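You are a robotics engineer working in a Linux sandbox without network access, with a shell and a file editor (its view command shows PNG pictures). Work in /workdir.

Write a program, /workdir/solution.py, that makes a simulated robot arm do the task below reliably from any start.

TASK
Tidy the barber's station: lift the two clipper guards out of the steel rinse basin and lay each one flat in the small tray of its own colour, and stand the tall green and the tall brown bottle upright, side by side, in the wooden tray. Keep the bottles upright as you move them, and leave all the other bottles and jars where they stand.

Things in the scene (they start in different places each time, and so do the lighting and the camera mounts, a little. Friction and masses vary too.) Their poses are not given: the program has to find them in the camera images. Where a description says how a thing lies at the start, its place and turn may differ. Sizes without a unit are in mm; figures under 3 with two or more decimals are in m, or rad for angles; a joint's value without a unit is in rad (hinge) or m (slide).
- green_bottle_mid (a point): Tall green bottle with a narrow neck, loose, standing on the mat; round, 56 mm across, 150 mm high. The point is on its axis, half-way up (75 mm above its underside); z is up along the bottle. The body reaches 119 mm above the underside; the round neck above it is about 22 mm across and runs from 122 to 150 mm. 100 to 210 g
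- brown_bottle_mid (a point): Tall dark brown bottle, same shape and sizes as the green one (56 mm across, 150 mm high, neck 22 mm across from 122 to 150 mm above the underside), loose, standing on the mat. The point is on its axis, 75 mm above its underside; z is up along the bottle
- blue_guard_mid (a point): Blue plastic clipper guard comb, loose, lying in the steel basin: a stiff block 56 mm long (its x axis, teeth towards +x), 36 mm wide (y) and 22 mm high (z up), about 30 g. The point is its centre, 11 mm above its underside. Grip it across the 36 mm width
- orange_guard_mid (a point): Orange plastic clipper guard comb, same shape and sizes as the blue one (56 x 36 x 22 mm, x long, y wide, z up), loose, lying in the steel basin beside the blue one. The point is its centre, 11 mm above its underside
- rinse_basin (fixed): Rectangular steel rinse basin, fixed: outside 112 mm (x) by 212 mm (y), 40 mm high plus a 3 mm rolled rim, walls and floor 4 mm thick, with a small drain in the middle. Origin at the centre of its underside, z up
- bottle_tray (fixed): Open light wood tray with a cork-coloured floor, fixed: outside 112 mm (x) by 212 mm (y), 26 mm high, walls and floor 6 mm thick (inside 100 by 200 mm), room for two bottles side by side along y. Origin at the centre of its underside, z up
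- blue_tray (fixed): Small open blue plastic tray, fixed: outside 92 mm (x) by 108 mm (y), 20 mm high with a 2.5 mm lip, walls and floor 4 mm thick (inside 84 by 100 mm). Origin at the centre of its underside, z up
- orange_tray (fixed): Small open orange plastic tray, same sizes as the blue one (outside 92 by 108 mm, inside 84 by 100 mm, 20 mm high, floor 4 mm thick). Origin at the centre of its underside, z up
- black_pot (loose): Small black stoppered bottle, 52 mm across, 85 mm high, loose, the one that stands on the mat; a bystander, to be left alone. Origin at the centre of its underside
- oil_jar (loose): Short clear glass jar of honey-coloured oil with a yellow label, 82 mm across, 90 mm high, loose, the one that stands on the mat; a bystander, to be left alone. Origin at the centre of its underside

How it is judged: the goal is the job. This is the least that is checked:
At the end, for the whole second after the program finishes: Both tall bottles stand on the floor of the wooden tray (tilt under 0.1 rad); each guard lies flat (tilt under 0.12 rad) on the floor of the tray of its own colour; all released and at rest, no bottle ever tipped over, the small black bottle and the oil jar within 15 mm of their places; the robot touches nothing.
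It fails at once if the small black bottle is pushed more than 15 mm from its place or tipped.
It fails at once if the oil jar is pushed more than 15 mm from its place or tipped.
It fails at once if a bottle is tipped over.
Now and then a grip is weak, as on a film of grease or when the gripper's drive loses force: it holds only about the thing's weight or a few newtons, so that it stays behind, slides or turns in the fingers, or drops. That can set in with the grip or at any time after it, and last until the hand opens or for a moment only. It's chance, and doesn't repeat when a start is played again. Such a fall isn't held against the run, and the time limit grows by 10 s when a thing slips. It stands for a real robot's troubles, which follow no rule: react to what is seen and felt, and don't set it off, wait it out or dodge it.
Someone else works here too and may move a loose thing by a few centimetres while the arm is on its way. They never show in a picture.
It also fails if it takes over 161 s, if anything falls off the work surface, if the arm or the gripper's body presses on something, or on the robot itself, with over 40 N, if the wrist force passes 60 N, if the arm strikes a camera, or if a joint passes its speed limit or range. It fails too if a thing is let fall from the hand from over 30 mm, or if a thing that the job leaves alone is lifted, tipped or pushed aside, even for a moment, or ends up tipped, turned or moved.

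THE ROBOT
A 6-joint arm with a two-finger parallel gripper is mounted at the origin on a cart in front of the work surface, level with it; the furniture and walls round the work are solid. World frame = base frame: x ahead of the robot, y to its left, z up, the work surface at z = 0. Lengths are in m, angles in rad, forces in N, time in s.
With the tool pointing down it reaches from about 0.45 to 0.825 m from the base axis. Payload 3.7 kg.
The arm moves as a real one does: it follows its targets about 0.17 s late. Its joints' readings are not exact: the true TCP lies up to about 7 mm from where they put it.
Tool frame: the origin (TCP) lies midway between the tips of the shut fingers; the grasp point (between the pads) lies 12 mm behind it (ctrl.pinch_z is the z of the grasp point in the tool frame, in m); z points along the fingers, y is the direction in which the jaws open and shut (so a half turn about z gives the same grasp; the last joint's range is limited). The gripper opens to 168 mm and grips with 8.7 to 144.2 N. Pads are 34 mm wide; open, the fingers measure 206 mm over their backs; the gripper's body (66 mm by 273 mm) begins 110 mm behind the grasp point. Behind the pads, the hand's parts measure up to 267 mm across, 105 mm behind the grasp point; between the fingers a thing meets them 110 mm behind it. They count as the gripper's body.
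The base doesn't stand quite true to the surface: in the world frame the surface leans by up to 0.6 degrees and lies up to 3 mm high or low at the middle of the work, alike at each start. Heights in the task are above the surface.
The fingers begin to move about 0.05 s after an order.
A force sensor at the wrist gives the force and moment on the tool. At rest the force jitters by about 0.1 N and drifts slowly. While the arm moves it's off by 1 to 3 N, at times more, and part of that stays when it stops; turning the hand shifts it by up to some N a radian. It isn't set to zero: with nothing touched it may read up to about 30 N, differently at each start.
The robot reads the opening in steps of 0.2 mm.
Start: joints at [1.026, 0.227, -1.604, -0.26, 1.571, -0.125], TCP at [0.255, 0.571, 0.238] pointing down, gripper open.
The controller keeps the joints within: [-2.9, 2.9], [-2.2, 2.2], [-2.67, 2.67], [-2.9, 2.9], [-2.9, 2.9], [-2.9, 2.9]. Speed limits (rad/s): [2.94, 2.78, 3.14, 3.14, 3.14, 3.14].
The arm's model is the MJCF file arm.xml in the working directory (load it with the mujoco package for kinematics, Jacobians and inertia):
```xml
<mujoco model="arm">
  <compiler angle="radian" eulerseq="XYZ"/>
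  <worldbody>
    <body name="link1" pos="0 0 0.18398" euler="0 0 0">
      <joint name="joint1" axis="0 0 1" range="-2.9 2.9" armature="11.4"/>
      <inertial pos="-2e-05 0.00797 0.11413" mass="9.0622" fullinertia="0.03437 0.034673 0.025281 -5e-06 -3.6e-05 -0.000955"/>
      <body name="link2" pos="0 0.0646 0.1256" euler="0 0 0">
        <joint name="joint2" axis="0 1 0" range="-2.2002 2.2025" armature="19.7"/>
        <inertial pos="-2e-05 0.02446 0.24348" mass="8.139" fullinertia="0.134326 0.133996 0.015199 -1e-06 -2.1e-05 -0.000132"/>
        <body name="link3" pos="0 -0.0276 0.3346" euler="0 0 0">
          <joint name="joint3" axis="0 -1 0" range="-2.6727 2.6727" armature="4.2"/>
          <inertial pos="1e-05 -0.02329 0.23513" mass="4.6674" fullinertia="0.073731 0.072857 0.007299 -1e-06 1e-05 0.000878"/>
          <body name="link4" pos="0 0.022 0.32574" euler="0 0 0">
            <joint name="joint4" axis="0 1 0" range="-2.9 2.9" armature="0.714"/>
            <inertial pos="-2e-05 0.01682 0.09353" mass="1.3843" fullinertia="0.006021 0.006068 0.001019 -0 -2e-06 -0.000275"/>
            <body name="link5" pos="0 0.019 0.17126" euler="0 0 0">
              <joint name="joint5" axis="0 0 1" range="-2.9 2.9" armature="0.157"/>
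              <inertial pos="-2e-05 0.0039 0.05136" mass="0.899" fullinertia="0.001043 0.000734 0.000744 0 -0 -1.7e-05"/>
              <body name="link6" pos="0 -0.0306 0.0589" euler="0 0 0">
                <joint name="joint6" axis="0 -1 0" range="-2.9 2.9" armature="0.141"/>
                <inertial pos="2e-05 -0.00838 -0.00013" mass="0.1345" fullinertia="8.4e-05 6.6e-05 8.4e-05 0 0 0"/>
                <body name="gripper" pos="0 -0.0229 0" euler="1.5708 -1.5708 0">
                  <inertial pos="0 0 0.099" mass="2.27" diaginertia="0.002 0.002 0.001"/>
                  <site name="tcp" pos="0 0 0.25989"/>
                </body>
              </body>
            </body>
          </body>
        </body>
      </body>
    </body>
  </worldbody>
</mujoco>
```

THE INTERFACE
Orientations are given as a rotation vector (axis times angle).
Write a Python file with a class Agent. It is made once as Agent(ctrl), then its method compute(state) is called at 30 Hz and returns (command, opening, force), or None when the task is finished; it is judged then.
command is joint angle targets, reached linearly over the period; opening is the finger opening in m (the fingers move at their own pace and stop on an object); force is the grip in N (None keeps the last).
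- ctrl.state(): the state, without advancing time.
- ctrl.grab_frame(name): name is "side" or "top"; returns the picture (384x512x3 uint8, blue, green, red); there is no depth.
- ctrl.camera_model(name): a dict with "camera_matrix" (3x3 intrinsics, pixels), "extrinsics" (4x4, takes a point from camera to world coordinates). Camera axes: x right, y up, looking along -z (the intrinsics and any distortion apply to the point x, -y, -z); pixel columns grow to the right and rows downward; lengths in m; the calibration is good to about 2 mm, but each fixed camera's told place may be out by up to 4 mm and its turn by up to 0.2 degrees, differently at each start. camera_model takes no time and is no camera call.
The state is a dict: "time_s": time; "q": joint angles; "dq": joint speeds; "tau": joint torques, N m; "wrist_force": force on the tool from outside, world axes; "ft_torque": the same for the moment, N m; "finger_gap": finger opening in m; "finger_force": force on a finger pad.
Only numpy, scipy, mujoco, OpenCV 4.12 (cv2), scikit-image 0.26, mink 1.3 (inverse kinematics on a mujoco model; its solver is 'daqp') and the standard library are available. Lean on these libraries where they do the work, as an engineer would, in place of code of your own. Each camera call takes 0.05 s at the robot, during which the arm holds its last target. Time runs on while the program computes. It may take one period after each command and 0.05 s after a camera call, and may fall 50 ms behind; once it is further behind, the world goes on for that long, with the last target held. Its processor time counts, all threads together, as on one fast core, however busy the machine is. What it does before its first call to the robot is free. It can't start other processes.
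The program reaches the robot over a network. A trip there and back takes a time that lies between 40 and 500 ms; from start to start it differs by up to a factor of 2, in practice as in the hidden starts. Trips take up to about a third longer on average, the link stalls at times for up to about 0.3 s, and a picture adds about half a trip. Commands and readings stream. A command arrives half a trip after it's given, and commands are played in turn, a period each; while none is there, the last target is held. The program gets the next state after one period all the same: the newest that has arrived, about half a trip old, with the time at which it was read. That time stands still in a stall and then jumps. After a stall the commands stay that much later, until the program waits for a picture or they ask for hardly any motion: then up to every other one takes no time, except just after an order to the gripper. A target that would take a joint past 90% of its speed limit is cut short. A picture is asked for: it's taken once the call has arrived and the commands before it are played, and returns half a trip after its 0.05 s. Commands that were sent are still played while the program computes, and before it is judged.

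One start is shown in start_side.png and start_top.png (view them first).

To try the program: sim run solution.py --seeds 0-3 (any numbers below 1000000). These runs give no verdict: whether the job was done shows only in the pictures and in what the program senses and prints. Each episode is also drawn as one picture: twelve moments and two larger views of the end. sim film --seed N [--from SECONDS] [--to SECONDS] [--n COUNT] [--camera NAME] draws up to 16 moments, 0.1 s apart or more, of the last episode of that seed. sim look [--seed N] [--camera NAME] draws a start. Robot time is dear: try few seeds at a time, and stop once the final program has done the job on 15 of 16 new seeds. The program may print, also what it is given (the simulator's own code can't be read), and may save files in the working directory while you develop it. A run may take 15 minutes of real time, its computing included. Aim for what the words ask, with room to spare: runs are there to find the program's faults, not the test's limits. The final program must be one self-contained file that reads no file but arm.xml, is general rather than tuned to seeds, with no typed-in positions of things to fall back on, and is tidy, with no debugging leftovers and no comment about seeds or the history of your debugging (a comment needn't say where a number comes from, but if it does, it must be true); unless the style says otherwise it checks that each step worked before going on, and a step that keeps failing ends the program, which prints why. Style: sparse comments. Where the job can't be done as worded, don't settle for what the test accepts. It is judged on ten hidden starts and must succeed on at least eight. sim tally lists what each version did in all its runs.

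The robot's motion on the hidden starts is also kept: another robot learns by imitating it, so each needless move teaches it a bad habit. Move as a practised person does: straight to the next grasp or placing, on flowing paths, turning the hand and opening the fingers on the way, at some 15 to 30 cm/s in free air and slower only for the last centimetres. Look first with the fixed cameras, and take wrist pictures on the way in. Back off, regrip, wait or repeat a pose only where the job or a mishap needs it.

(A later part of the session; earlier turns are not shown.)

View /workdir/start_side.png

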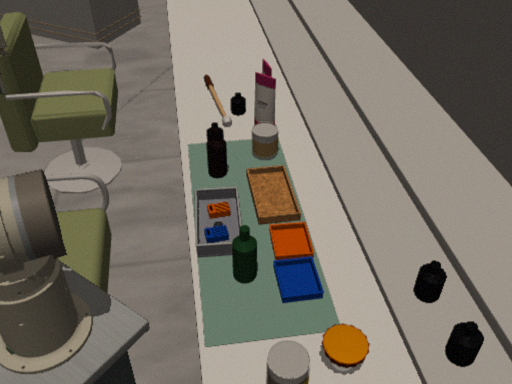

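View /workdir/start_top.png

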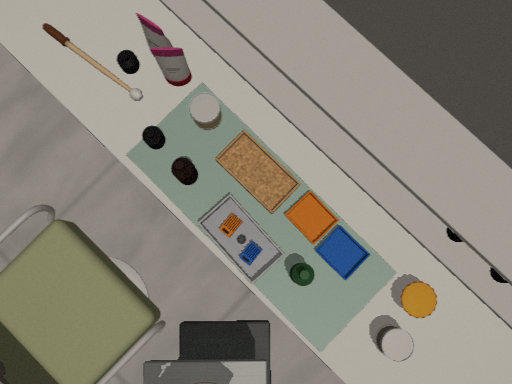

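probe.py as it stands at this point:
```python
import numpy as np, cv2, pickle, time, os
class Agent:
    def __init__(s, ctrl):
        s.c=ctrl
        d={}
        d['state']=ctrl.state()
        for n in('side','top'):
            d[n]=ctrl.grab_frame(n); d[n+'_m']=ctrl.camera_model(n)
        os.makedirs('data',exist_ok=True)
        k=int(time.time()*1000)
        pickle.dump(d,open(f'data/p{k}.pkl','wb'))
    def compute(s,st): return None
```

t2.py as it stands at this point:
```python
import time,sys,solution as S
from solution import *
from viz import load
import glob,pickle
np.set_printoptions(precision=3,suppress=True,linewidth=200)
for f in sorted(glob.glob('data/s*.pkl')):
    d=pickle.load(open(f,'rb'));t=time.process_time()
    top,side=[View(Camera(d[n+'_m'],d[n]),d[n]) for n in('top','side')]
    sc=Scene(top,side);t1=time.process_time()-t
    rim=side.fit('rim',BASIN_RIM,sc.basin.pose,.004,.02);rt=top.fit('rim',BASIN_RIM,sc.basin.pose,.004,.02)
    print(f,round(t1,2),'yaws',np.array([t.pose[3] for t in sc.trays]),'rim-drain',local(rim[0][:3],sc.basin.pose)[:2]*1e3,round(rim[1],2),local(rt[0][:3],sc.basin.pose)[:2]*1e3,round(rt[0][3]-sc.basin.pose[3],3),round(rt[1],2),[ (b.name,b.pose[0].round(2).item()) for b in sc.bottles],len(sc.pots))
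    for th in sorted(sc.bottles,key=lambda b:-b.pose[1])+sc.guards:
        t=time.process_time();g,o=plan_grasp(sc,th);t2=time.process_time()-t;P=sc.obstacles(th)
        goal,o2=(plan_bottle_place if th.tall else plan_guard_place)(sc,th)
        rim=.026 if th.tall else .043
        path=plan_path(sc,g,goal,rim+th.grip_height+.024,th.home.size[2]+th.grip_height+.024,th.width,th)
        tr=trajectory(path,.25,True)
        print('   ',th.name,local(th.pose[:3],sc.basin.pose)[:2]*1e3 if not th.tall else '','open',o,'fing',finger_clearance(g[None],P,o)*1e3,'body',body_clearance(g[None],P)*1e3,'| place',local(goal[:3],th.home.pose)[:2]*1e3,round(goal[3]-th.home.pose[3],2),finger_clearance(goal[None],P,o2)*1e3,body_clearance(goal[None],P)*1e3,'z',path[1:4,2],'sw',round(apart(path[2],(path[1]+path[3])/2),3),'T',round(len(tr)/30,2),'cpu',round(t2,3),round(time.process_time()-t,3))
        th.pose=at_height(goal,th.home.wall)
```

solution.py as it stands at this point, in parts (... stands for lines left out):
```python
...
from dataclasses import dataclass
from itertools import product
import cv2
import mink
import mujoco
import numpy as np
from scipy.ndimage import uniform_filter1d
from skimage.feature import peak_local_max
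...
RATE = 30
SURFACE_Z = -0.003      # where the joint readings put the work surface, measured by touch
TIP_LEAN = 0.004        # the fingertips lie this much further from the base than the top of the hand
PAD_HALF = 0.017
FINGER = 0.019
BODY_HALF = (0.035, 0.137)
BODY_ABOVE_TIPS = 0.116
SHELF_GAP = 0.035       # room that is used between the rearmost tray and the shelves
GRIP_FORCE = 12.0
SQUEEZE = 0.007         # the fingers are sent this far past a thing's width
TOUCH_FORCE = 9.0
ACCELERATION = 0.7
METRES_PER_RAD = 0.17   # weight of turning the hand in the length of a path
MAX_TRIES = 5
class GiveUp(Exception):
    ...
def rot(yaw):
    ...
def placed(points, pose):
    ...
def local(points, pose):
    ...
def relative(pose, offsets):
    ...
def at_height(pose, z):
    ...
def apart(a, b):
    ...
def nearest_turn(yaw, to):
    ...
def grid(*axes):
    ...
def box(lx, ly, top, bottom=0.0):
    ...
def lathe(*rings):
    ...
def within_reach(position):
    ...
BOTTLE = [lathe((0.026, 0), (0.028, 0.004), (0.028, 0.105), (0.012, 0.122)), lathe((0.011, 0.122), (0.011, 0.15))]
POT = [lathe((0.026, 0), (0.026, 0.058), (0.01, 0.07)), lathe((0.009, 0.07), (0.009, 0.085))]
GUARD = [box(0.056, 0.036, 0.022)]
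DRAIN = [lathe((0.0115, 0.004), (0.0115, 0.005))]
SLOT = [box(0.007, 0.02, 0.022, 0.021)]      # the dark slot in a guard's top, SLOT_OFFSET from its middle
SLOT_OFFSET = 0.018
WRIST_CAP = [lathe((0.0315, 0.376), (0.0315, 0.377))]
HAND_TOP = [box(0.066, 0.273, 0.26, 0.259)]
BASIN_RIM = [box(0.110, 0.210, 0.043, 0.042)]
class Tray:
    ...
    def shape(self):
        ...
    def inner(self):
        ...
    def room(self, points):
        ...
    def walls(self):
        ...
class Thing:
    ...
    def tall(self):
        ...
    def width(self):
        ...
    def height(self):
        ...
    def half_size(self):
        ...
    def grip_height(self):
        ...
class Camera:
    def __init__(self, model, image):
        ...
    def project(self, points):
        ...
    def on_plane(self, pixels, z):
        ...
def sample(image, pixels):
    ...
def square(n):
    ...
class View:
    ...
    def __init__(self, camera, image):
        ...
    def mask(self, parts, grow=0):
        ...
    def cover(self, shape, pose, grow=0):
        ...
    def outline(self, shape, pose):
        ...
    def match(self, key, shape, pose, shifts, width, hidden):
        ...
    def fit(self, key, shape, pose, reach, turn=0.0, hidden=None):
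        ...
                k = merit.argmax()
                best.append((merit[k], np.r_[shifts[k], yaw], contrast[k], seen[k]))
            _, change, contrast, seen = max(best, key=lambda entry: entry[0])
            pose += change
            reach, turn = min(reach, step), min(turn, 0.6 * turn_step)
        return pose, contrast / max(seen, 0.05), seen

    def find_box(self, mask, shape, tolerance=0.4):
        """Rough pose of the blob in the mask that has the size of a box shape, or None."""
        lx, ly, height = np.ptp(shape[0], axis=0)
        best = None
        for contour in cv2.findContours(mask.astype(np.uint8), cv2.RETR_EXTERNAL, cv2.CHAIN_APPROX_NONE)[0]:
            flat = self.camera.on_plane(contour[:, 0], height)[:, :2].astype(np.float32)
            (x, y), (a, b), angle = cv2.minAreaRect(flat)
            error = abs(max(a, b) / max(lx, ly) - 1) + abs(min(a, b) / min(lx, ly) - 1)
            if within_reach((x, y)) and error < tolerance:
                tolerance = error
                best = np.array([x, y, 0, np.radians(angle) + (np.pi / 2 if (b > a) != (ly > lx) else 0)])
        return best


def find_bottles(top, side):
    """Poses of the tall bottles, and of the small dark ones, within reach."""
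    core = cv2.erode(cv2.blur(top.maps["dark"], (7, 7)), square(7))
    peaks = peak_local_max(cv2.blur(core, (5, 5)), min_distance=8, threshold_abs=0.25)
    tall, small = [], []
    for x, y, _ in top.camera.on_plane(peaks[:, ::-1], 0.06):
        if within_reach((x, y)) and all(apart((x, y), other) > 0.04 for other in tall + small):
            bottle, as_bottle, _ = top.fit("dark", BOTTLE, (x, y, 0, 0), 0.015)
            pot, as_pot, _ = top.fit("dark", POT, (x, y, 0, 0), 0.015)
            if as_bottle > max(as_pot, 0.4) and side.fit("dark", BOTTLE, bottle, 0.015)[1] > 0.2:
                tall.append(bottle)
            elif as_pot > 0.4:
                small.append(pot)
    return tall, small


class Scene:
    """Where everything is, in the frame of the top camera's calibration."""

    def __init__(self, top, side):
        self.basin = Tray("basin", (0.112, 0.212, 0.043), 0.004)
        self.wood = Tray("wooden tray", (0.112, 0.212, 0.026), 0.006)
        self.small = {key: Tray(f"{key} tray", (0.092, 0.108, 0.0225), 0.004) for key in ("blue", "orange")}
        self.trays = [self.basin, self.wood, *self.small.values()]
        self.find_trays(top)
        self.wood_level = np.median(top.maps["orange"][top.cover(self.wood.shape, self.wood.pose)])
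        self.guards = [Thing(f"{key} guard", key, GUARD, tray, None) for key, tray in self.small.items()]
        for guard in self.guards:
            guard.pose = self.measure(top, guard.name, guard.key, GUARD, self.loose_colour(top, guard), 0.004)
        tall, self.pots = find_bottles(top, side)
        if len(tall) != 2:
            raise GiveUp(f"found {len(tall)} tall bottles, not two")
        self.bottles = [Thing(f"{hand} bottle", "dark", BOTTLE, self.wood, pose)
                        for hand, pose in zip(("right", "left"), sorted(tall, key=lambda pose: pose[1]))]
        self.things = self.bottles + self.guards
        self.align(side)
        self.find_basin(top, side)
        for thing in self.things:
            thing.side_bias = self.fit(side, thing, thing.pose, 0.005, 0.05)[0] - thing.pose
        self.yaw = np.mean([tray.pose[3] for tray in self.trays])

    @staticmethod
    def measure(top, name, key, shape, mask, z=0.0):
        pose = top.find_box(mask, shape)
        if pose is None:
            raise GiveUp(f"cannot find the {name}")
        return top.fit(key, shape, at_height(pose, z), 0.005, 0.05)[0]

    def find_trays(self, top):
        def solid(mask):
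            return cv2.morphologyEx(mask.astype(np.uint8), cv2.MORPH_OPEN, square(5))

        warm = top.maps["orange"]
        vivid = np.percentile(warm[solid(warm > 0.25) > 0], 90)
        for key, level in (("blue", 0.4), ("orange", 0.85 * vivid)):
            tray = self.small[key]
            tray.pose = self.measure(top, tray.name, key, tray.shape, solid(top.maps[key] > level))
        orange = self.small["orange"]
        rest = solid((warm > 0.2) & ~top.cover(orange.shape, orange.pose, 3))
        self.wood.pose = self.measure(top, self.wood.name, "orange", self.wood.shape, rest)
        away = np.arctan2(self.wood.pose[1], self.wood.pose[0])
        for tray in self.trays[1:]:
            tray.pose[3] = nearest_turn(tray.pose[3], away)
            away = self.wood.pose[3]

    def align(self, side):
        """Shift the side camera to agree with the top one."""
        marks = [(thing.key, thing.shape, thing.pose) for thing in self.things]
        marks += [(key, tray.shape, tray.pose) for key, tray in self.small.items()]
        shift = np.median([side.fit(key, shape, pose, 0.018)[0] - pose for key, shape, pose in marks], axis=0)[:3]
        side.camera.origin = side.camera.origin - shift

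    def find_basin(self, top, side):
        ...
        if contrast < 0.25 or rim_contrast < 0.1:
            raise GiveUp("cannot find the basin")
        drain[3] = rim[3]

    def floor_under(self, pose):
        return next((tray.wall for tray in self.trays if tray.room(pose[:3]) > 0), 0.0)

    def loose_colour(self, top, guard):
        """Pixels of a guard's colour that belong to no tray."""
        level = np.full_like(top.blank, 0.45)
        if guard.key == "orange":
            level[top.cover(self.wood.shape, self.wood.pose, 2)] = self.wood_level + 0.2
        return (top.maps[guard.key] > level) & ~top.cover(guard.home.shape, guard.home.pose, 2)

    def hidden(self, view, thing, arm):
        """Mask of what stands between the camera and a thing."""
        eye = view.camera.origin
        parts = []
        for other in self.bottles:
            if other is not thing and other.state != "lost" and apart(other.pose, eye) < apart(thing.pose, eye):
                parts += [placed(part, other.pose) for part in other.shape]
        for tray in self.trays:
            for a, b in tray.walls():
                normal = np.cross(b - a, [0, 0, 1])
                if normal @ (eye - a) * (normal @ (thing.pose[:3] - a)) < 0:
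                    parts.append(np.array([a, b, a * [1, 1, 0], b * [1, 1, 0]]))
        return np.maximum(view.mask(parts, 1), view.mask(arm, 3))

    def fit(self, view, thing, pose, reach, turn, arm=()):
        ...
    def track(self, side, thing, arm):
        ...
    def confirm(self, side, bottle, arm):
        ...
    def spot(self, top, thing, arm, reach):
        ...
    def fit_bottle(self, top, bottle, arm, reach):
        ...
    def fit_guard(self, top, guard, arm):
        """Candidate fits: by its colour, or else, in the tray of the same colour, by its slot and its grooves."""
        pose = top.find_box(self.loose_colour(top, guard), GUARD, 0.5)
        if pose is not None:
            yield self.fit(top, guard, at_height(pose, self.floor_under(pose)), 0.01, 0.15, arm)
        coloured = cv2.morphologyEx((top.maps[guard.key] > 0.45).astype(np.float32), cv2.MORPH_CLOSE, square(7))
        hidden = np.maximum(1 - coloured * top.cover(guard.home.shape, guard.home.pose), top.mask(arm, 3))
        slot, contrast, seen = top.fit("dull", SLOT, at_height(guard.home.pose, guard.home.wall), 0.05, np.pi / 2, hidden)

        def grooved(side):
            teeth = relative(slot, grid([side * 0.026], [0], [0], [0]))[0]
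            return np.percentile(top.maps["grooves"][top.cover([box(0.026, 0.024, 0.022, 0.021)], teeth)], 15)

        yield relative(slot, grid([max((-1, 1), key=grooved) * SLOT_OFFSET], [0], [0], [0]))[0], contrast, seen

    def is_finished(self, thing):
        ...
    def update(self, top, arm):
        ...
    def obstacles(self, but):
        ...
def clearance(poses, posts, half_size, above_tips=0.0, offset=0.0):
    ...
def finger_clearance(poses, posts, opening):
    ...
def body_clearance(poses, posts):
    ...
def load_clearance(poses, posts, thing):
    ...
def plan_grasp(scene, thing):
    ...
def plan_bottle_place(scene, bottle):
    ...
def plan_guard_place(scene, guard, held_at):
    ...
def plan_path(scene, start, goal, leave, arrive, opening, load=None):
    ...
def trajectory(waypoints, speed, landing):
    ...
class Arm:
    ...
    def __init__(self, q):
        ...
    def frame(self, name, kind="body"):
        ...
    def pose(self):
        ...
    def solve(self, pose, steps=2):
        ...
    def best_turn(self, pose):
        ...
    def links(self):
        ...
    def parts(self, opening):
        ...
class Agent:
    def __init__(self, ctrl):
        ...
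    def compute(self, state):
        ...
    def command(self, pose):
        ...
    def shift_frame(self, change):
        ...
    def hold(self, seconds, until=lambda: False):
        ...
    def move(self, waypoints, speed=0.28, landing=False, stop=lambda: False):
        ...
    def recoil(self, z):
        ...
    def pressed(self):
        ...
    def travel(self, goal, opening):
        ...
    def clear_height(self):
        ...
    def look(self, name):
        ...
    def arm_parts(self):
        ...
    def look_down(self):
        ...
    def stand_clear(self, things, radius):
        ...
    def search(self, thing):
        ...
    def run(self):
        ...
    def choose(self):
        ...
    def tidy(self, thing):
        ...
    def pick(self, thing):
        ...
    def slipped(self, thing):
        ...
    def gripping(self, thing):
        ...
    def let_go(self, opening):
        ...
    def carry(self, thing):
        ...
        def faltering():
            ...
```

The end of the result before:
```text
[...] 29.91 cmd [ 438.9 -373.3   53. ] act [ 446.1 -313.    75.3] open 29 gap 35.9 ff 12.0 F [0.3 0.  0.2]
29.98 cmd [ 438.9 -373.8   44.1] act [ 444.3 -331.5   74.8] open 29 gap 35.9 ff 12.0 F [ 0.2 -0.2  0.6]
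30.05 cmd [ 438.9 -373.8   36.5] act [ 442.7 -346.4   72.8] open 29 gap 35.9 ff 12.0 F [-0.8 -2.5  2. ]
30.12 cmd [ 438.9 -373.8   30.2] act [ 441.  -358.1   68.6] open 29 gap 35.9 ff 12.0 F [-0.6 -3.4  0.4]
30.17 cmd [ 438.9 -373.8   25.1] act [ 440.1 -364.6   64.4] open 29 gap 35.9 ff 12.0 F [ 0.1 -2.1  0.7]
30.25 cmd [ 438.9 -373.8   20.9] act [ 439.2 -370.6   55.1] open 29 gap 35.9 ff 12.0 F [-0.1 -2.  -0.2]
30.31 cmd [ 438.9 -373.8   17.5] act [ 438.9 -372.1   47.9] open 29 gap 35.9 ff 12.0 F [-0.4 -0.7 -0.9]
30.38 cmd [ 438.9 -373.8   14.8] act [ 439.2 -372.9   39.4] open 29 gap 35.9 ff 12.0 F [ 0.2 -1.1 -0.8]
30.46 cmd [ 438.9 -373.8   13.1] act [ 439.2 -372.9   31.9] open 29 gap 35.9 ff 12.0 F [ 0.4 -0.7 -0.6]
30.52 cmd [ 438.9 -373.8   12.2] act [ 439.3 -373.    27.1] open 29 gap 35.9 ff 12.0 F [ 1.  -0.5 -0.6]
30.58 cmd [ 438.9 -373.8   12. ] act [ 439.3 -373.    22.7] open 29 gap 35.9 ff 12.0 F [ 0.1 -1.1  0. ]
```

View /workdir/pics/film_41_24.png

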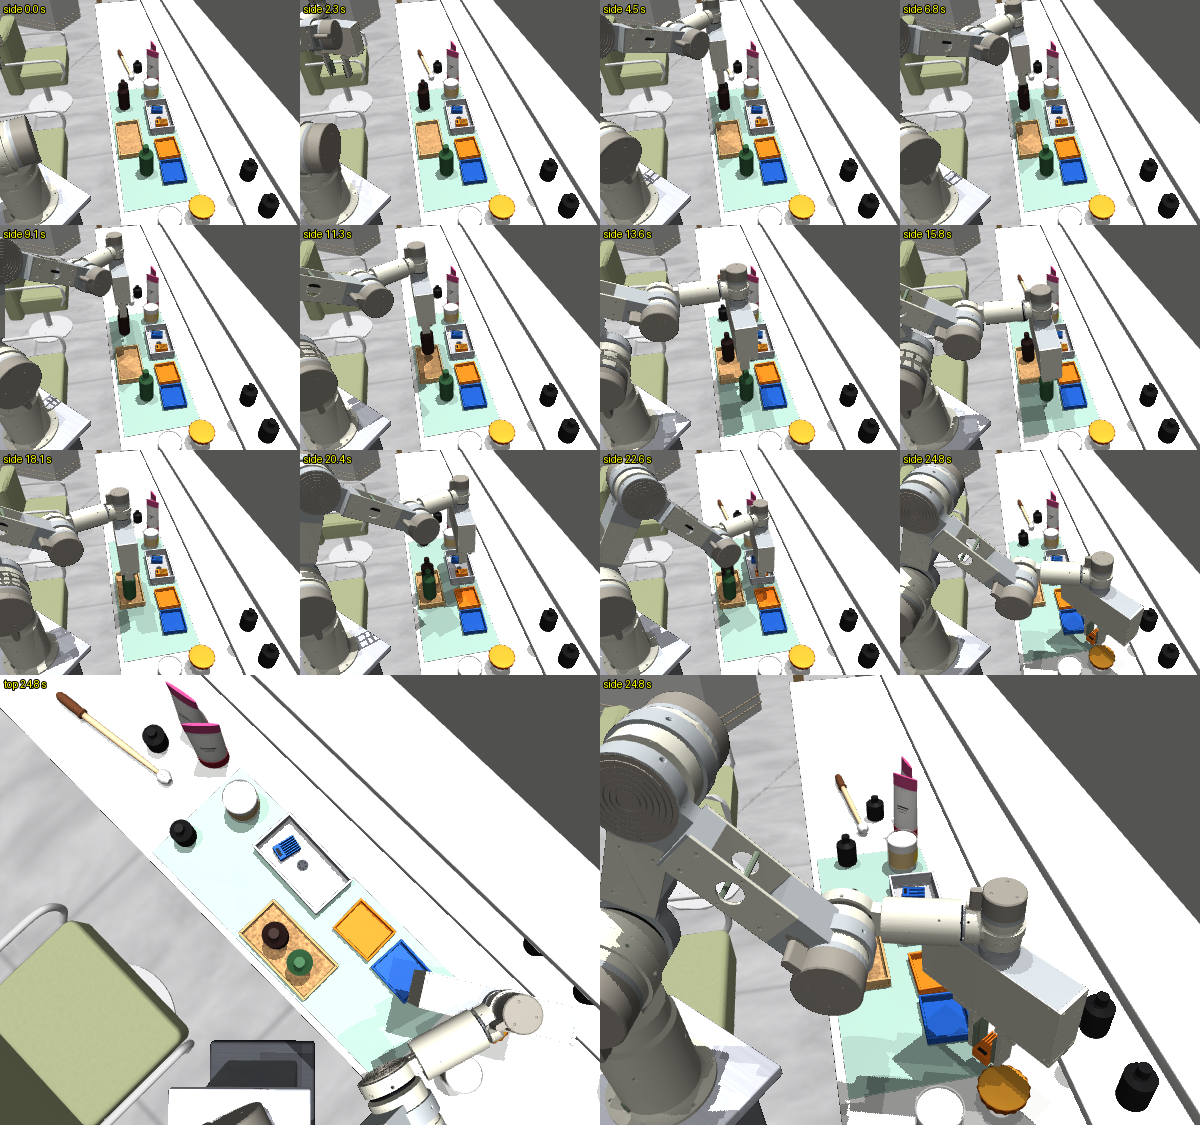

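```bash
cd /workdir; sed -i "s/k=int(time.time()\*1000)/k=time.time_ns()/" probe.py; sim run probe.py --seeds 100-139 | tail -1; i=100; for f in $(ls data/p*.pkl); do mv $f data/s$i.pkl; i=$((i+1)); done
python - <<'E'
import pickle,cv2,glob,numpy as np
from solution import *
for t in (20,21,22,23,24):
    P,L=pickle.load(open(f'runs/r{t}.pkl','rb'));pickle.dump({k:v for p in P[:2] for k,v in((p['name'],p['image']),(p['name']+'_m',p['model']))},open(f'data/s{t}.pkl','wb'))
F=sorted(glob.glob('data/s1??.pkl'))+['data/s24.pkl','data/s23.pkl'];o=[]
for f in F:
    d=pickle.load(open(f,'rb'));o.append(d['top'][60:360,130:450].copy());cv2.putText(o[-1],f[6:-4],(230,20),0,.6,(0,0,255),2)
cv2.imwrite('a.png',np.vstack([np.hstack(o[i:i+7]) for i in range(0,42,7)]))
d=pickle.load(open('data/s24.pkl','rb'));v=View(Camera(d['top_m'],d['top']),d['top']);print(v.maps['orange'][[215,235,300],[310,250,420]])
E
```

View /workdir/a.png

```text
40 run
[0.7655672  0.56656355 0.97716093]
```

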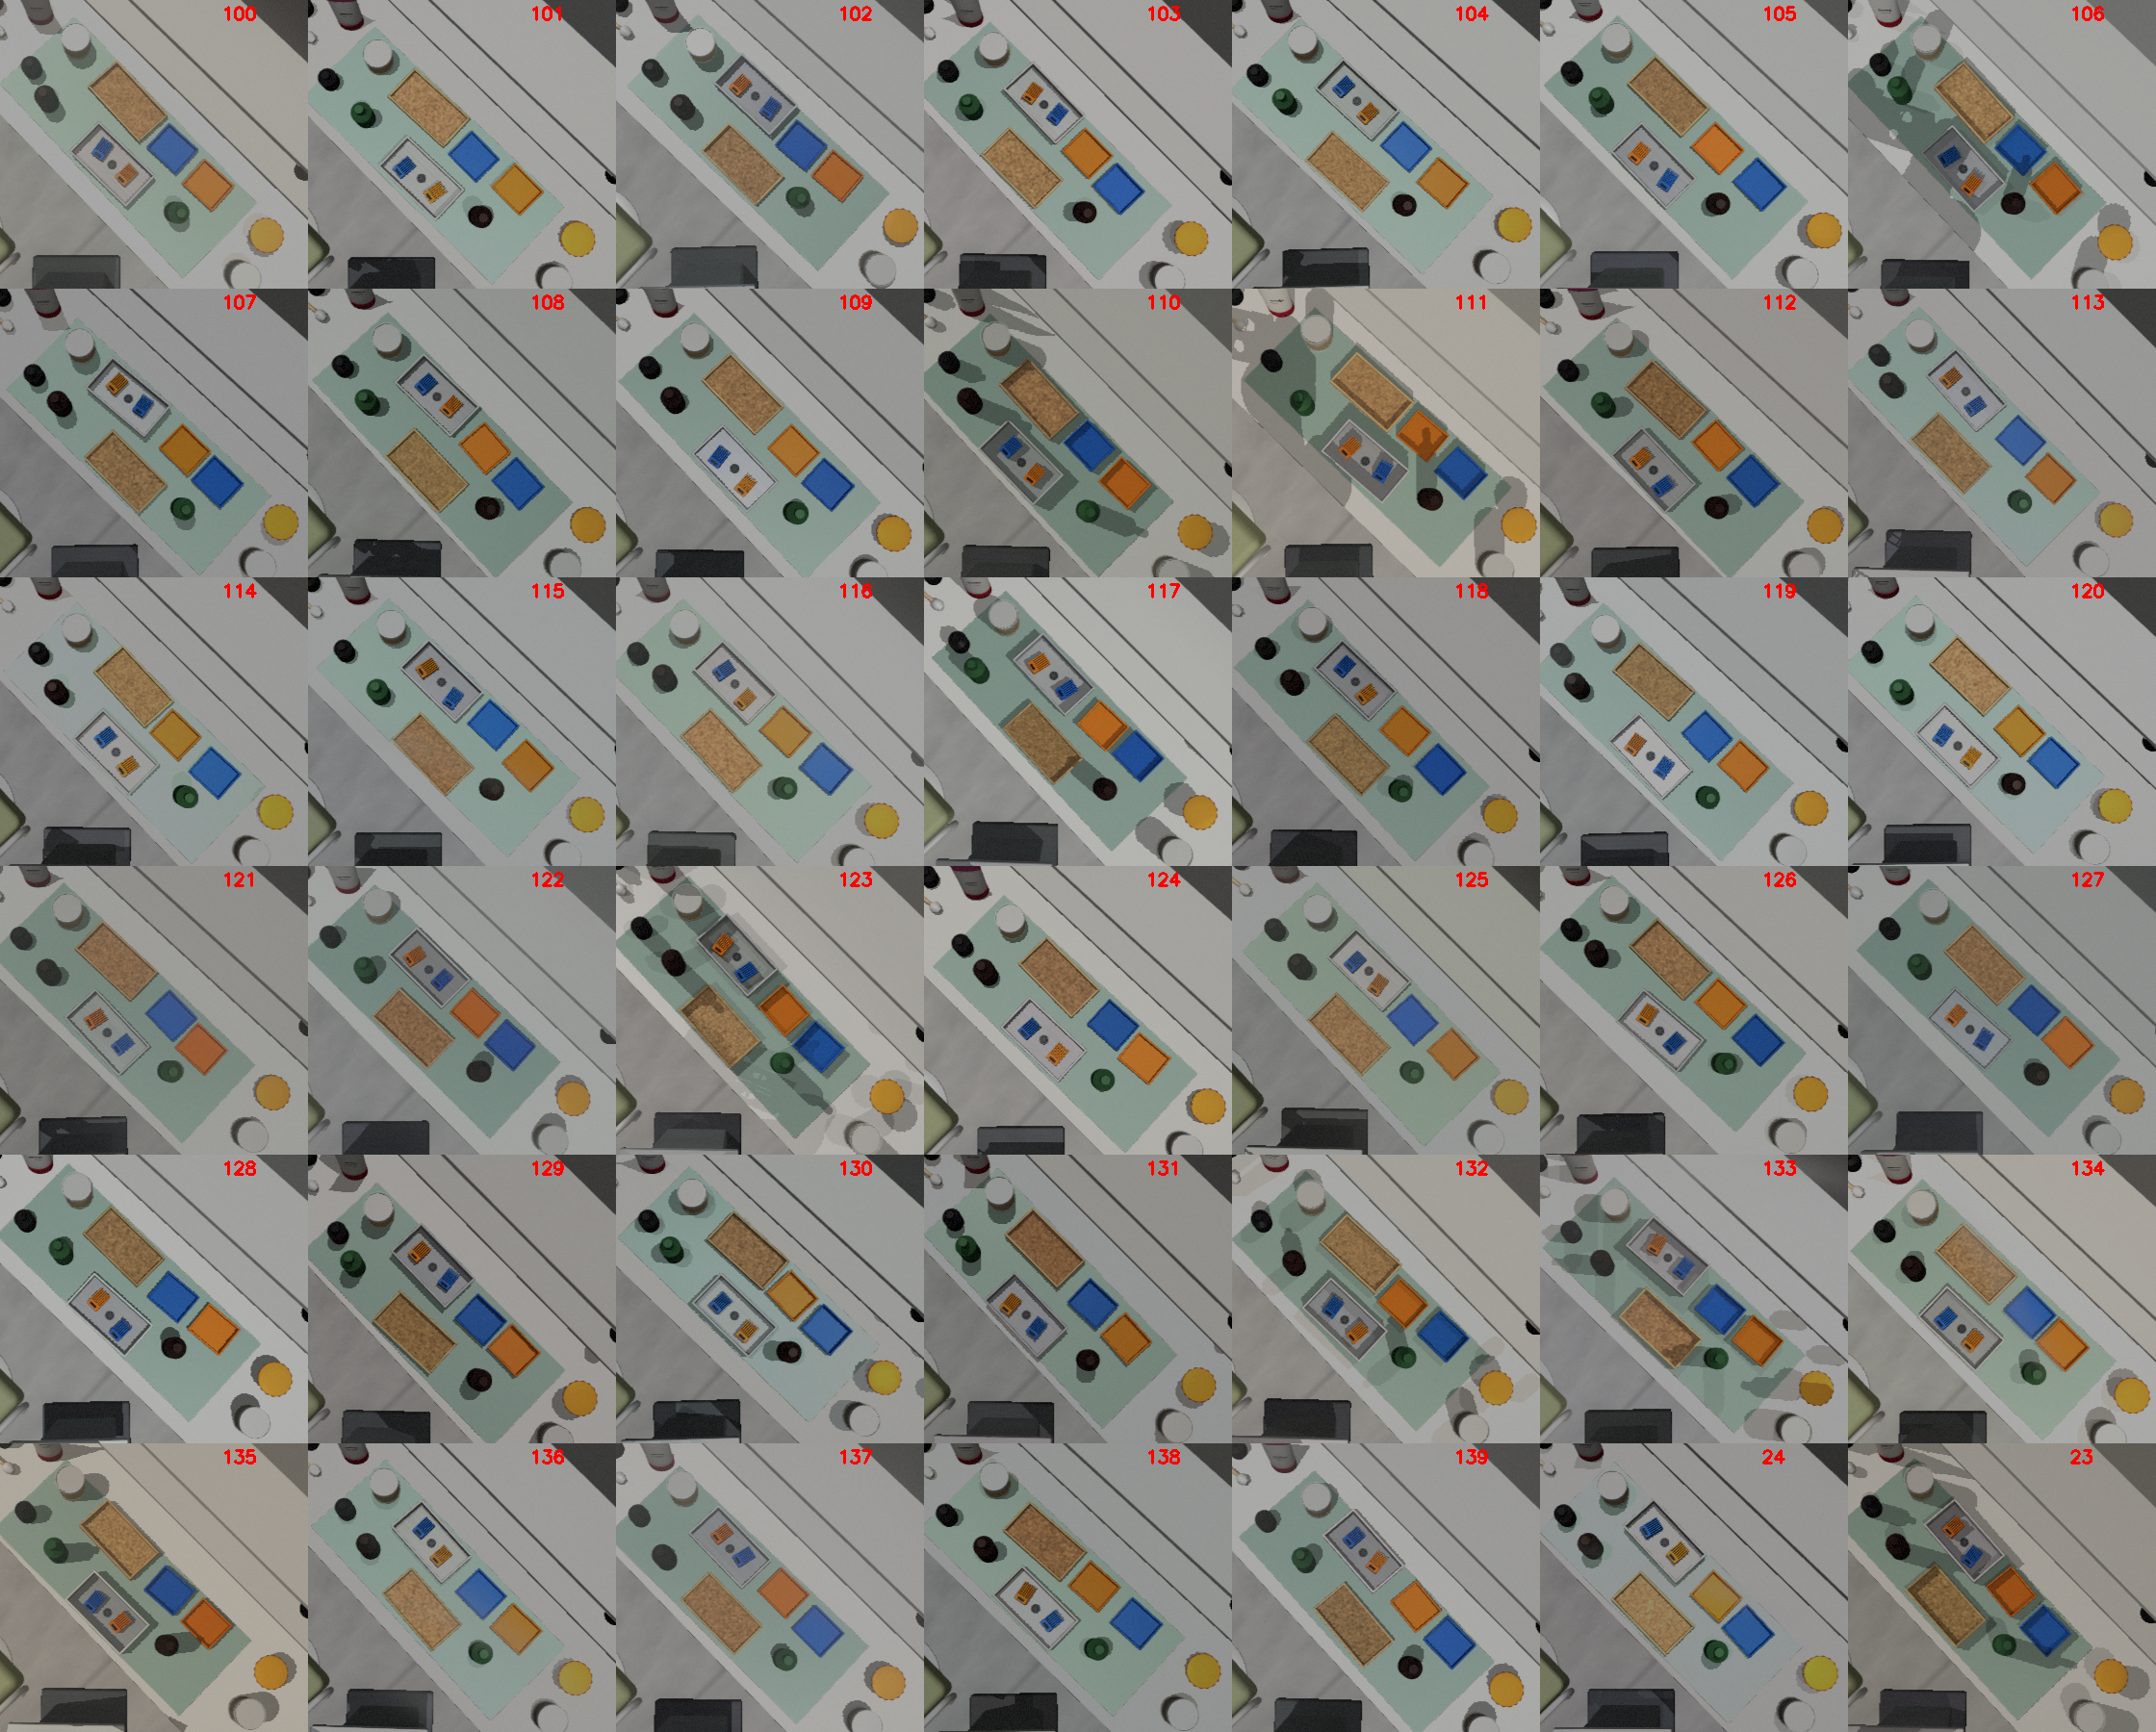

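```bash
cd /workdir; python - <<'E'
s=open('solution.py').read()
def rep(a,b):
    global s
    assert s.count(a)==1,(s.count(a),a)
    s=s.replace(a,b)
a=s.index("    def find_box(");b=s.index("def find_bottles")
s=s[:a]+'''    def find_box(self, strength, shape, tolerance):
        """Rough pose of the blob, at any threshold, that is most like a box shape in size and squareness, or None."""
        lx, ly, height = np.ptp(shape[0], axis=0)
        best = None
        for level in (0.15, 0.25, 0.35, 0.5, 0.65, 0.8):
            mask = cv2.morphologyEx((strength > level).astype(np.uint8), cv2.MORPH_OPEN, square(3))
            for contour in cv2.findContours(mask, cv2.RETR_EXTERNAL, cv2.CHAIN_APPROX_NONE)[0]:
                flat = self.camera.on_plane(contour[:, 0], height)[:, :2].astype(np.float32)
                (x, y), (a, b), angle = cv2.minAreaRect(flat)
                error = abs(max(a, b) / max(lx, ly) - 1) + abs(min(a, b) / min(lx, ly) - 1)
                error += 1 - cv2.contourArea(flat) / (a * b + 1e-9)
                if within_reach((x, y)) and error < tolerance:
                    tolerance = error
                    best = np.array([x, y, 0, np.radians(angle) + (np.pi / 2 if (b > a) != (ly > lx) else 0)])
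        return best


'''+s[b:]
a=s.index("    @staticmethod\n    def measure");b=s.index("    def align(")
s=s[:a]+'''    @staticmethod
    def measure(top, name, key, shape, strength, tolerance, z=0.0):
        pose = top.find_box(strength, shape, tolerance)
        if pose is None:
            raise GiveUp(f"cannot find the {name}")
        return top.fit(key, shape, at_height(pose, z), 0.005, 0.05)[0]

    def find_trays(self, top):
        for key, tray in self.small.items():
            tray.pose = self.measure(top, tray.name, key, tray.shape, top.maps[key], 0.27)
        orange = self.small["orange"]
        rest = top.maps["orange"] * ~top.cover(orange.shape, orange.pose, 3)
        self.wood.pose = self.measure(top, self.wood.name, "orange", self.wood.shape, rest, 0.27)
        self.wood.pose[3] = nearest_turn(self.wood.pose[3], np.arctan2(self.wood.pose[1], self.wood.pose[0]))
        for tray in self.small.values():
            tray.pose[3] = nearest_turn(tray.pose[3], self.wood.pose[3])

'''+s[b:]
rep("self.loose_colour(top, guard), 0.004)","self.loose_colour(top, guard), 0.5, 0.004)")
rep("self.loose_colour(top, guard), GUARD, 0.5)","self.loose_colour(top, guard), GUARD, 0.6)")
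a=s.index("    def loose_colour(");b=s.index("    def hidden(")
s=s[:a]+'''    def loose_colour(self, top, guard):
        """How much of a guard's colour each pixel has that no tray accounts for."""
        strength = top.maps[guard.key] * ~top.cover(guard.home.shape, guard.home.pose, 2)
        if guard.key == "orange":
            strength = strength - self.wood_level * top.cover(self.wood.shape, self.wood.pose, 2)
        return strength

'''+s[b:]
open('solution.py','w').write(s)
E
cat > t4.py <<'E'
from solution import *
import solution,glob,pickle,time
np.set_printoptions(precision=1,suppress=True,linewidth=220)
R=rot(-np.pi/4)
of=View.fit;F=[]
def fit(s,key,shape,*a,**k):
    r=of(s,key,shape,*a,**k);F.append((s,key,shape,r));return r
View.fit=fit
o=[]
for f in sorted(glob.glob('data/s*.pkl')):
    d=pickle.load(open(f,'rb'));F.clear()
    top,side=[View(Camera(d[n+'_m'],d[n]),d[n]) for n in('top','side')]
    nm=lambda sh:'B' if sh is BOTTLE else 'P' if sh is POT else 'G' if sh is GUARD else 'D' if sh is DRAIN else 'R' if sh is BASIN_RIM else 'T'
    try: sc=Scene(top,side)
    except GiveUp as e: print(f,'FAIL',e,[f"{nm(x[2])}{x[3][1]:.2f}" for x in F]);continue
    st=' '.join(f"{nm(x[2])}{x[3][1]*100:.0f}" for x in F if x[0] is top)+' | '+' '.join(f"{nm(x[2])}{x[3][1]*100:.0f}" for x in F[-5:])
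    rt=top.fit('rim',BASIN_RIM,sc.basin.pose,.004,.02)[0]
    tr=[sc.track(side,t,[]) for t in sc.things]
    rooms=[plan_grasp(sc,g)[2]*1e3 for g in sc.guards]
    print(f[6:-4],st,'bias',np.array([(t.side_bias[:3]@R)[1]*1e3 for t in sc.things]),'rim',local(rt[:3],sc.basin.pose)[:2]*1e3,'yaw',np.array([(t.pose[3]+np.pi/4)*100 for t in sc.trays]).round(),np.array(rooms),len(sc.pots),'' if tr==[0]*4 else tr)
    for th in sc.bottles[::-1]+sc.guards:
        try:
            g=plan_grasp(sc,th)[0]
            goal,o2=plan_bottle_place(sc,th) if th.tall else plan_guard_place(sc,th,local(th.pose[:3],g)[0])
            path=plan_path(sc,g,goal,(.026 if th.tall else .043)+th.grip_height+.024,th.home.size[2]+th.grip_height+.024,th.width,th)
            bc=body_clearance(goal[None],sc.obstacles(th))[0]
            if bc<.012 or path[:,2].max()-th.grip_height>.09: print('     ',th.name,'body',round(bc*1e3,1),'z',path[1:4,2]*1e3)
            th.pose=at_height(goal,th.home.wall)
        except GiveUp as e: print('   PLAN FAIL',e)
E
OMP_NUM_THREADS=1 python t4.py
```

```text
0 T96 T97 T64 G90 G93 B43 P92 B92 P58 B83 P59 B11 P18 D92 | R41 B88 B64 G91 G92 bias [ 0.  -1.7 -3.  -1.6] rim [0.1 0.7] yaw [ 0. -7.  2. -9.] [9. 6.] 1 
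1 T96 T97 T64 G88 G91 B47 P91 B91 P62 B85 P53 D88 | R32 B85 B83 G92 G92 bias [-1.   3.  -1.1 -0.7] rim [1.7 0.3] yaw [ 2.  2. -3.  5.] [6.8 6.3] 1 
10 T97 T98 T76 G94 G95 B94 P59 B48 P91 B89 P62 D93 | R46 B75 B72 G90 G88 bias [-1.7  2.1 -1.3 -0.7] rim [ 1.5 -0.7] yaw [ 2. -3. -6. -5.] [6. 8.] 1 
100 T96 T98 T79 G92 G94 B16 P33 B93 P63 B40 P91 B93 P55 B15 P20 B14 P24 B13 P15 D95 | R49 B80 B67 G83 G85 bias [-1.1 -2.8  0.7  2.3] rim [0.7 0.7] yaw [ 2. -4.  4.  4.] [7.4 4.5] 1 
101 T95 T96 T55 G90 G86 B45 P92 B92 P74 B83 P60 D93 | R61 B88 B68 G89 G95 bias [-2.3  0.4  1.7 -1. ] rim [-0.4  0.4] yaw [ 3.  3. -2. -2.] [4.5 4.1] 1 
      blue guard body 9.3 z [75.  74.8 74.5]
102 T92 T95 T63 G86 G87 B84 P58 B42 P83 B81 P56 D91 | R33 B84 B70 G91 G92 bias [ 0.  -2.  -2.7 -1. ] rim [1.1 1.1] yaw [ 0. -2.  4.  4.] [4.6 6.5] 1 
103 T96 T97 T57 G87 G90 B48 P90 B92 P70 B83 P60 B14 P25 B12 P18 D95 | R41 B90 B68 G90 G85 bias [-2.4  0.  -1.1  0.6] rim [ 1.  -0.4] yaw [-0.  2. -2. -1.] [7.1 9. ] 1 
104 T94 T96 T56 G87 G88 B41 P91 B80 P63 B91 P75 B12 P18 B12 P18 D90 | R39 B89 B76 G88 G94 bias [-2.   2.   0.  -2.4] rim [1.3 0.7] yaw [ 1.  2. -1.  2.] [5. 8.] 1 
105 T96 T97 T58 G89 G92 B48 P91 B92 P69 B82 P62 D88 | R51 B88 B66 G94 G92 bias [-1.1  1.1 -0.1  0.7] rim [ 1.1 -0.3] yaw [-2. -1. -3. -2.] [2.8 4.5] 1 
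106 T96 T97 T66 G93 G93 B49 P92 B93 P69 B84 P62 B8 P15 D86 | R42 B90 B73 G89 G91 bias [-1.   0.4 -0.1  2. ] rim [ 0.2 -0.7] yaw [-4. -5.  2. -7.] [7.  4.5] 1 
      blue guard body 8.8 z [75.  74.8 74.5]
107 T96 T97 T62 G86 G90 B89 P64 B41 P91 B82 P71 D96 | R39 B86 B74 G92 G92 bias [-2.5  2.  -2.5 -0.7] rim [ 1.  -0.2] yaw [ 6. -2. -2. -3.] [9. 7.] 1 
108 T96 T97 T66 G91 G91 B42 P91 B91 P62 B86 P61 B11 P20 B19 P22 B12 P18 D92 | R44 B89 B69 G91 G94 bias [-2.5  3.4  0.4 -1.4] rim [0.3 1.1] yaw [ 4. -0. -3. -6.] [9. 8.] 1 
109 T96 T96 T58 G86 G79 B92 P63 B43 P92 B82 P65 B12 P19 B14 P18 D96 | R62 B85 B77 G87 G95 bias [-2.4  1.8  1.1 -2. ] rim [ 0.3 -0.3] yaw [-1. -0.  4.  0.] [5.4 2.8] 1 
11 T96 T97 T61 G92 G90 B42 P91 B83 P63 B92 P55 B14 P20 B12 P19 D89 | R37 B87 B62 G91 G92 bias [-1.6 -0.8  0.7 -1.8] rim [1.  1.8] yaw [-5. -2.  0.  4.] [3.2 4.5] 1 
110 T95 T97 T61 G95 G93 B91 P65 B43 P90 B82 P64 D85 | R52 B82 B73 G94 G96 bias [ 0.1 -1.7  0.3 -0.6] rim [-0.4  1. ] yaw [ 2. -2. -1.  4.] [4.5 4.5] 1 
111 T96 T97 T62 G91 G94 B49 P94 B90 P61 B85 P54 D90 | R71 B91 B66 G93 G96 bias [-2.3  4.1 -0.3  0.7] rim [-0.7 -0.7] yaw [ 4.  2. -2.  4.] [2.6 4. ] 1 
      orange guard body 8.2 z [75.  74.8 74.5]
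112 T96 T97 T68 G91 G94 B46 P91 B93 P69 B85 P63 D91 | R34 B90 B68 G93 G92 bias [-0.6  0.6 -0.6  1. ] rim [0.1 0.7] yaw [-5.  1. -6. -7.] [6.7 5.5] 1 
113 T95 T97 T65 G87 G91 B92 P64 B42 P92 B86 P71 D94 | R53 B87 B73 G93 G89 bias [-2.7 -1.  -1.3  1.4] rim [ 1.  -0.4] yaw [-2.  1.  4.  5.] [7. 4.] 1 
114 T96 T96 T51 G86 G85 B88 P64 B39 P89 B78 P64 B10 P22 D91 | R54 B85 B74 G87 G95 bias [-2.4 -0.3  0.3 -1.7] rim [0.4 0.4] yaw [ 1. -4.  5.  1.] [6.2 6.6] 1 
115 T95 T95 T55 G87 G93 B43 P92 B83 P60 B74 P65 D92 | R53 B90 B62 G93 G85 bias [-1.6 -0.6 -1.3  1.1] rim [0.7 0.7] yaw [ 0. -2.  3. -3.] [3.  4.7] 1 
116 T96 T97 T75 G88 G91 B93 P62 B47 P91 B91 P63 D96 | R46 B88 B73 G86 G95 bias [-3.4  2.5  1.1 -1. ] rim [1.  0.4] yaw [ 3. -2.  7.  4.] [8.  6.1] 1 
117 T96 T96 T63 G93 G95 B93 P65 B49 P93 B87 P58 B9 P9 B15 P11 B9 P14 B7 P16 D93 | R33 B88 B59 G93 G92 bias [-0.7 -0.3 -0.7 -0.6] rim [ 1.3 -0.7] yaw [-2. -3.  2.  3.] [3.4 4.8] 1 
118 T96 T97 T63 G91 G92 B43 P91 B92 P61 B85 P64 B15 P22 D89 | R41 B88 B74 G87 G95 bias [-2.5  4.7  0.6 -2.5] rim [0.  0.8] yaw [ 3.  2. -1.  4.] [6.7 7. ] 1 
119 T96 T97 T60 G87 G88 B90 P67 B89 P73 B28 P62 D95 | R57 B84 B71 G84 G88 bias [-3.5  0.6  2.1  0.3] rim [0.4 0.5] yaw [-6.  3. -7. -1.] [3.4 6. ] 1 
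120 T96 T97 T55 G87 G85 B43 P90 B92 P73 B82 P57 B14 P28 D94 | R47 B88 B70 G85 G93 bias [-2.3  1.1 -0.3 -3.1] rim [0.7 0.1] yaw [ 0.  1.  1. -4.] [4.5 4. ] 1 
121 T93 T96 T69 G90 G92 B89 P59 B41 P89 B87 P59 B15 P17 B12 P19 D91 | R56 B85 B73 G94 G89 bias [-2.3 -0.3 -2.  -0.3] rim [-0.   0.6] yaw [-6.  0. -5. -1.] [4.5 4.5] 1 
122 T96 T98 T73 G93 G96 B93 P53 B48 P89 B89 P58 B12 P19 B12 P19 D85 | R53 B90 B66 G94 G93 bias [-2.5  1.4 -2.5  0.3] rim [0. 0.] yaw [-1.  2.  3.  2.] [8.  4.5] 1 
123 T95 T96 T64 G93 G95 B90 P65 B44 P90 B82 P59 B13 P19 D83 | R34 B85 B70 G92 G94 bias [-1.  -0.7 -1.3  1. ] rim [0.6 0. ] yaw [-3. -4.  4. -4.] [6. 7.] 1 
124 T96 T97 T57 G89 G90 B91 P64 B42 P91 B81 P72 D91 | R51 B82 B77 G84 G95 bias [-3.1 -0.3  0.  -1.1] rim [1.1 0.3] yaw [ 2. -3.  3.  6.] [7.  2.3] 1 
125 T94 T96 T77 G84 G88 B16 P14 B15 P14 B23 P14 B14 P19 B17 P23 B87 P59 B37 P85 B83 P67 D95 | R42 B87 B76 G83 G91 bias [-1.3 -0.3 -1.6 -1.4] rim [1. 1.] yaw [ 2.  1. -4. -4.] [9. 8.] 1 
126 T96 T96 T57 G89 G91 B92 P64 B41 P92 B85 P55 D95 | R41 B86 B78 G92 G92 bias [-2.3  0.7 -2.5  1.7] rim [0.1 0.8] yaw [ 6. -2. -3. -1.] [4.5 4.6] 1 
      orange guard body 9.2 z [75.  74.8 74.5]
127 T92 T96 T65 G82 G90 B45 P90 B82 P55 B86 P56 B8 P11 D93 | R34 B92 B64 G84 G89 bias [-1.8  0.7  2.1 -0.3] rim [ 0.7 -0.7] yaw [ 5. -2.  2. -3.] [4.5 4.5] 1 
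      blue guard body 10.1 z [75.  74.8 74.5]
128 T95 T97 T64 G92 G95 B47 P91 B91 P59 B82 P56 B8 P16 D91 | R53 B88 B65 G93 G89 bias [-1.7  1.1 -1.1  0.1] rim [-0.  -0.6] yaw [ 3. -2.  5.  5.] [5.8 4.5] 1 
129 T95 T97 T61 G85 G92 B44 P90 B92 P60 B85 P63 B14 P17 B11 P19 D92 | R37 B86 B58 G91 G86 bias [ 0.  -1.4 -3.1 -0.8] rim [1.3 0.7] yaw [ 0.  6.  5. -0.] [4.  4.4] 1 
130 T95 T96 T54 G89 G86 B44 P92 B92 P66 B86 P59 B12 P24 B11 P21 B13 P16 D94 | R48 B90 B75 G88 G95 bias [-1.3  1.7  0.4 -1.8] rim [1.  0.4] yaw [-0.  2. -0. -6.] [6.  2.8] 1 
      orange guard body 10.7 z [75.  74.8 74.5]
131 T95 T97 T64 G88 G92 B45 P90 B82 P66 B92 P77 B13 P9 B13 P19 B11 P19 D93 | R41 B86 B63 G86 G93 bias [-0.6 -2.   1.6  1.3] rim [0.7 0.7] yaw [-1.  1.  4. -5.] [4.5 6. ] 1 
132 T96 T97 T58 G94 G92 B93 P63 B45 P92 B87 P60 B12 P18 D92 | R66 B82 B66 G93 G90 bias [-1.   0.6  0.3  1.7] rim [-0.  -0.8] yaw [6. 6. 4. 4.] [4.5 4.5] 1 
133 T96 T98 T65 G88 G87 B89 P66 B82 P58 B35 P72 B12 P18 D91 | R36 B84 B77 G94 G93 bias [-0.4 -0.3 -2.3 -2.8] rim [ 2.  -0.1] yaw [4. 2. 3. 5.] [5. 7.] 1 
134 T89 T96 T51 G93 G93 B48 P92 B92 P62 B73 P55 B7 P17 D91 | R73 B87 B71 G89 G85 bias [-3.4  3.7 -0.1  3.3] rim [-0.3 -0.3] yaw [ 3. -0. -2. -2.] [4.5 6.9] 1 
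135 T96 T98 T71 G95 G91 B94 P63 B40 P84 B81 P60 D88 | R61 B87 B62 G94 G90 bias [-1.7  1.4  1.8  1.8] rim [-1.   0.4] yaw [ 2. -1.  8.  2.] [4.5 4.5] 1 
136 T91 T91 T56 G88 G86 B86 P63 B39 P85 B23 P24 B10 P16 B69 P60 D94 | R49 B89 B76 G74 G89 bias [-2.1  1.4  0.1 -1.7] rim [ 1. -1.] yaw [-3. -4.  1.  5.] [9.  8.5] 1 
137 T91 T94 T69 G84 G85 B82 P55 B37 P70 B77 P52 D87 | R40 B89 B75 G93 G87 bias [-2.   1.  -0.4 -0.6] rim [ 0.7 -0.1] yaw [-1. -0. -0.  0.] [9. 9.] 1 
138 T95 T96 T65 G83 G90 B91 P62 B44 P90 B9 P19 B83 P63 B12 P22 B13 P17 D95 | R64 B82 B72 G90 G82 bias [-0.6  1.1 -1.   2.4] rim [0.3 1.1] yaw [-1.  4.  3.  3.] [2.5 4.3] 1 
      orange guard body 10.3 z [75.  74.8 74.5]
139 T97 T97 T61 G91 G89 B94 P64 B36 P71 B74 P51 D89 | R60 B89 B70 G86 G93 bias [-0.8  1.1 -1.8 -2.4] rim [-0.3  0.3] yaw [-5. -6. -0. -8.] [8.  8.6] 1 
2 T96 T97 T66 G91 G94 B44 P91 B83 P64 B92 P65 D89 | R64 B88 B67 G93 G95 bias [-2.   2.3  0.6 -2. ] rim [-0.1  0.8] yaw [-6. -5.  4. -4.] [4.2 7. ] 1 
20 T81 T92 T73 G92 G95 B49 P93 B82 P58 B88 P51 D89 | R38 B87 B65 G95 G94 bias [-1.3  0.7 -0.7  0. ] rim [ 1.3 -2.3] yaw [ 5. -2.  4. -1.] [3.  6.4] 1 
21 T96 T98 T65 G90 G92 B92 P64 B83 P57 B40 P75 D86 | R48 B82 B76 G84 G84 bias [-0.3 -2.3 -0.3  2.3] rim [ 1.1 -0.2] yaw [-5. -0. -5. -2.] [4.5 9. ] 1 
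22 T95 T96 T52 G88 G82 B43 P92 B92 P66 B84 P62 B16 P10 D95 | R60 B88 B67 G86 G87 bias [-1.4 -0.1  0.7  3.3] rim [0. 0.] yaw [ 4. -4. -0. -1.] [8.9 4.5] 1 
23 T96 T97 T67 G93 G95 B91 P62 B45 P91 B83 P61 D88 | R67 B87 B75 G92 G94 bias [-0.7  1.  -0.6 -0.4] rim [-0.6 -0. ] yaw [-4. -4. -1. -8.] [8.  6.5] 1 
24 T95 T92 T57 G88 G88 B42 P90 B78 P59 B82 P70 B10 P11 B12 P20 B9 P15 D95 | R41 B85 B74 G87 G94 bias [-2.1 -0.1  0.3 -3.7] rim [1.7 1.2] yaw [-3. -1. -5.  2.] [5.3 8.5] 1 
3 T95 T97 T59 G87 G91 B92 P62 B43 P92 B84 P59 D92 | R29 B88 B74 G83 G96 bias [-1.  -1.8 -0.7 -3.4] rim [0.7 0.7] yaw [-2.  1. -2. -5.] [7.5 7. ] 1 
4 T96 T96 T52 G90 G88 B90 P63 B39 P90 B77 P70 D94 | R45 B87 B69 G90 G93 bias [-3.  -0.6  0.3 -1.8] rim [0.9 1. ] yaw [-4. -2.  4.  1.] [6.  6.9] 1 
5 T96 T96 T52 G82 G90 B45 P90 B91 P65 B82 P61 B11 P25 B13 P20 B11 P20 D94 | R53 B89 B64 G93 G91 bias [-2.8  3.4 -2.3  1.8] rim [ 0.7 -0.7] yaw [-5. -4. -4. -1.] [4.5 4.5] 1 [0.0, np.float64(0.0457348882145786), 0.0, 0.0]
6 T93 T95 T55 G85 G84 B39 P83 B82 P59 B14 P15 B72 P59 D94 | R53 B85 B73 G88 G96 bias [-2.  -0.1  0.7 -2.3] rim [1.  0.4] yaw [-2.  3. -6.  1.] [8.6 4. ] 1 
7 T96 T97 T64 G89 G90 B41 P92 B93 P62 B83 P60 B11 P21 D90 | R44 B90 B68 G88 G81 bias [-1.8  4.5 -1.7 -0.1] rim [ 0.8 -0. ] yaw [ 3. -3.  5. -5.] [5.8 6.8] 1 
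8 T96 T96 T59 G86 G84 B44 P92 B91 P66 B86 P62 B14 P21 B12 P21 D96 | R60 B88 B65 G79 G93 bias [-1.  -1.4  0.4  0.7] rim [0.6 0. ] yaw [-0. -1. -2.  6.] [7.  4.4] 1 
9 T95 T96 T63 G84 G89 B44 P90 B81 P63 B91 P73 B9 P16 B16 P9 B13 P19 B11 P19 D94 | R53 B84 B60 G89 G88 bias [-0.8  1.8 -1.1  1.1] rim [1.  0.9] yaw [ 6. -4. -2. -2.] [4.5 2. ] 1
```

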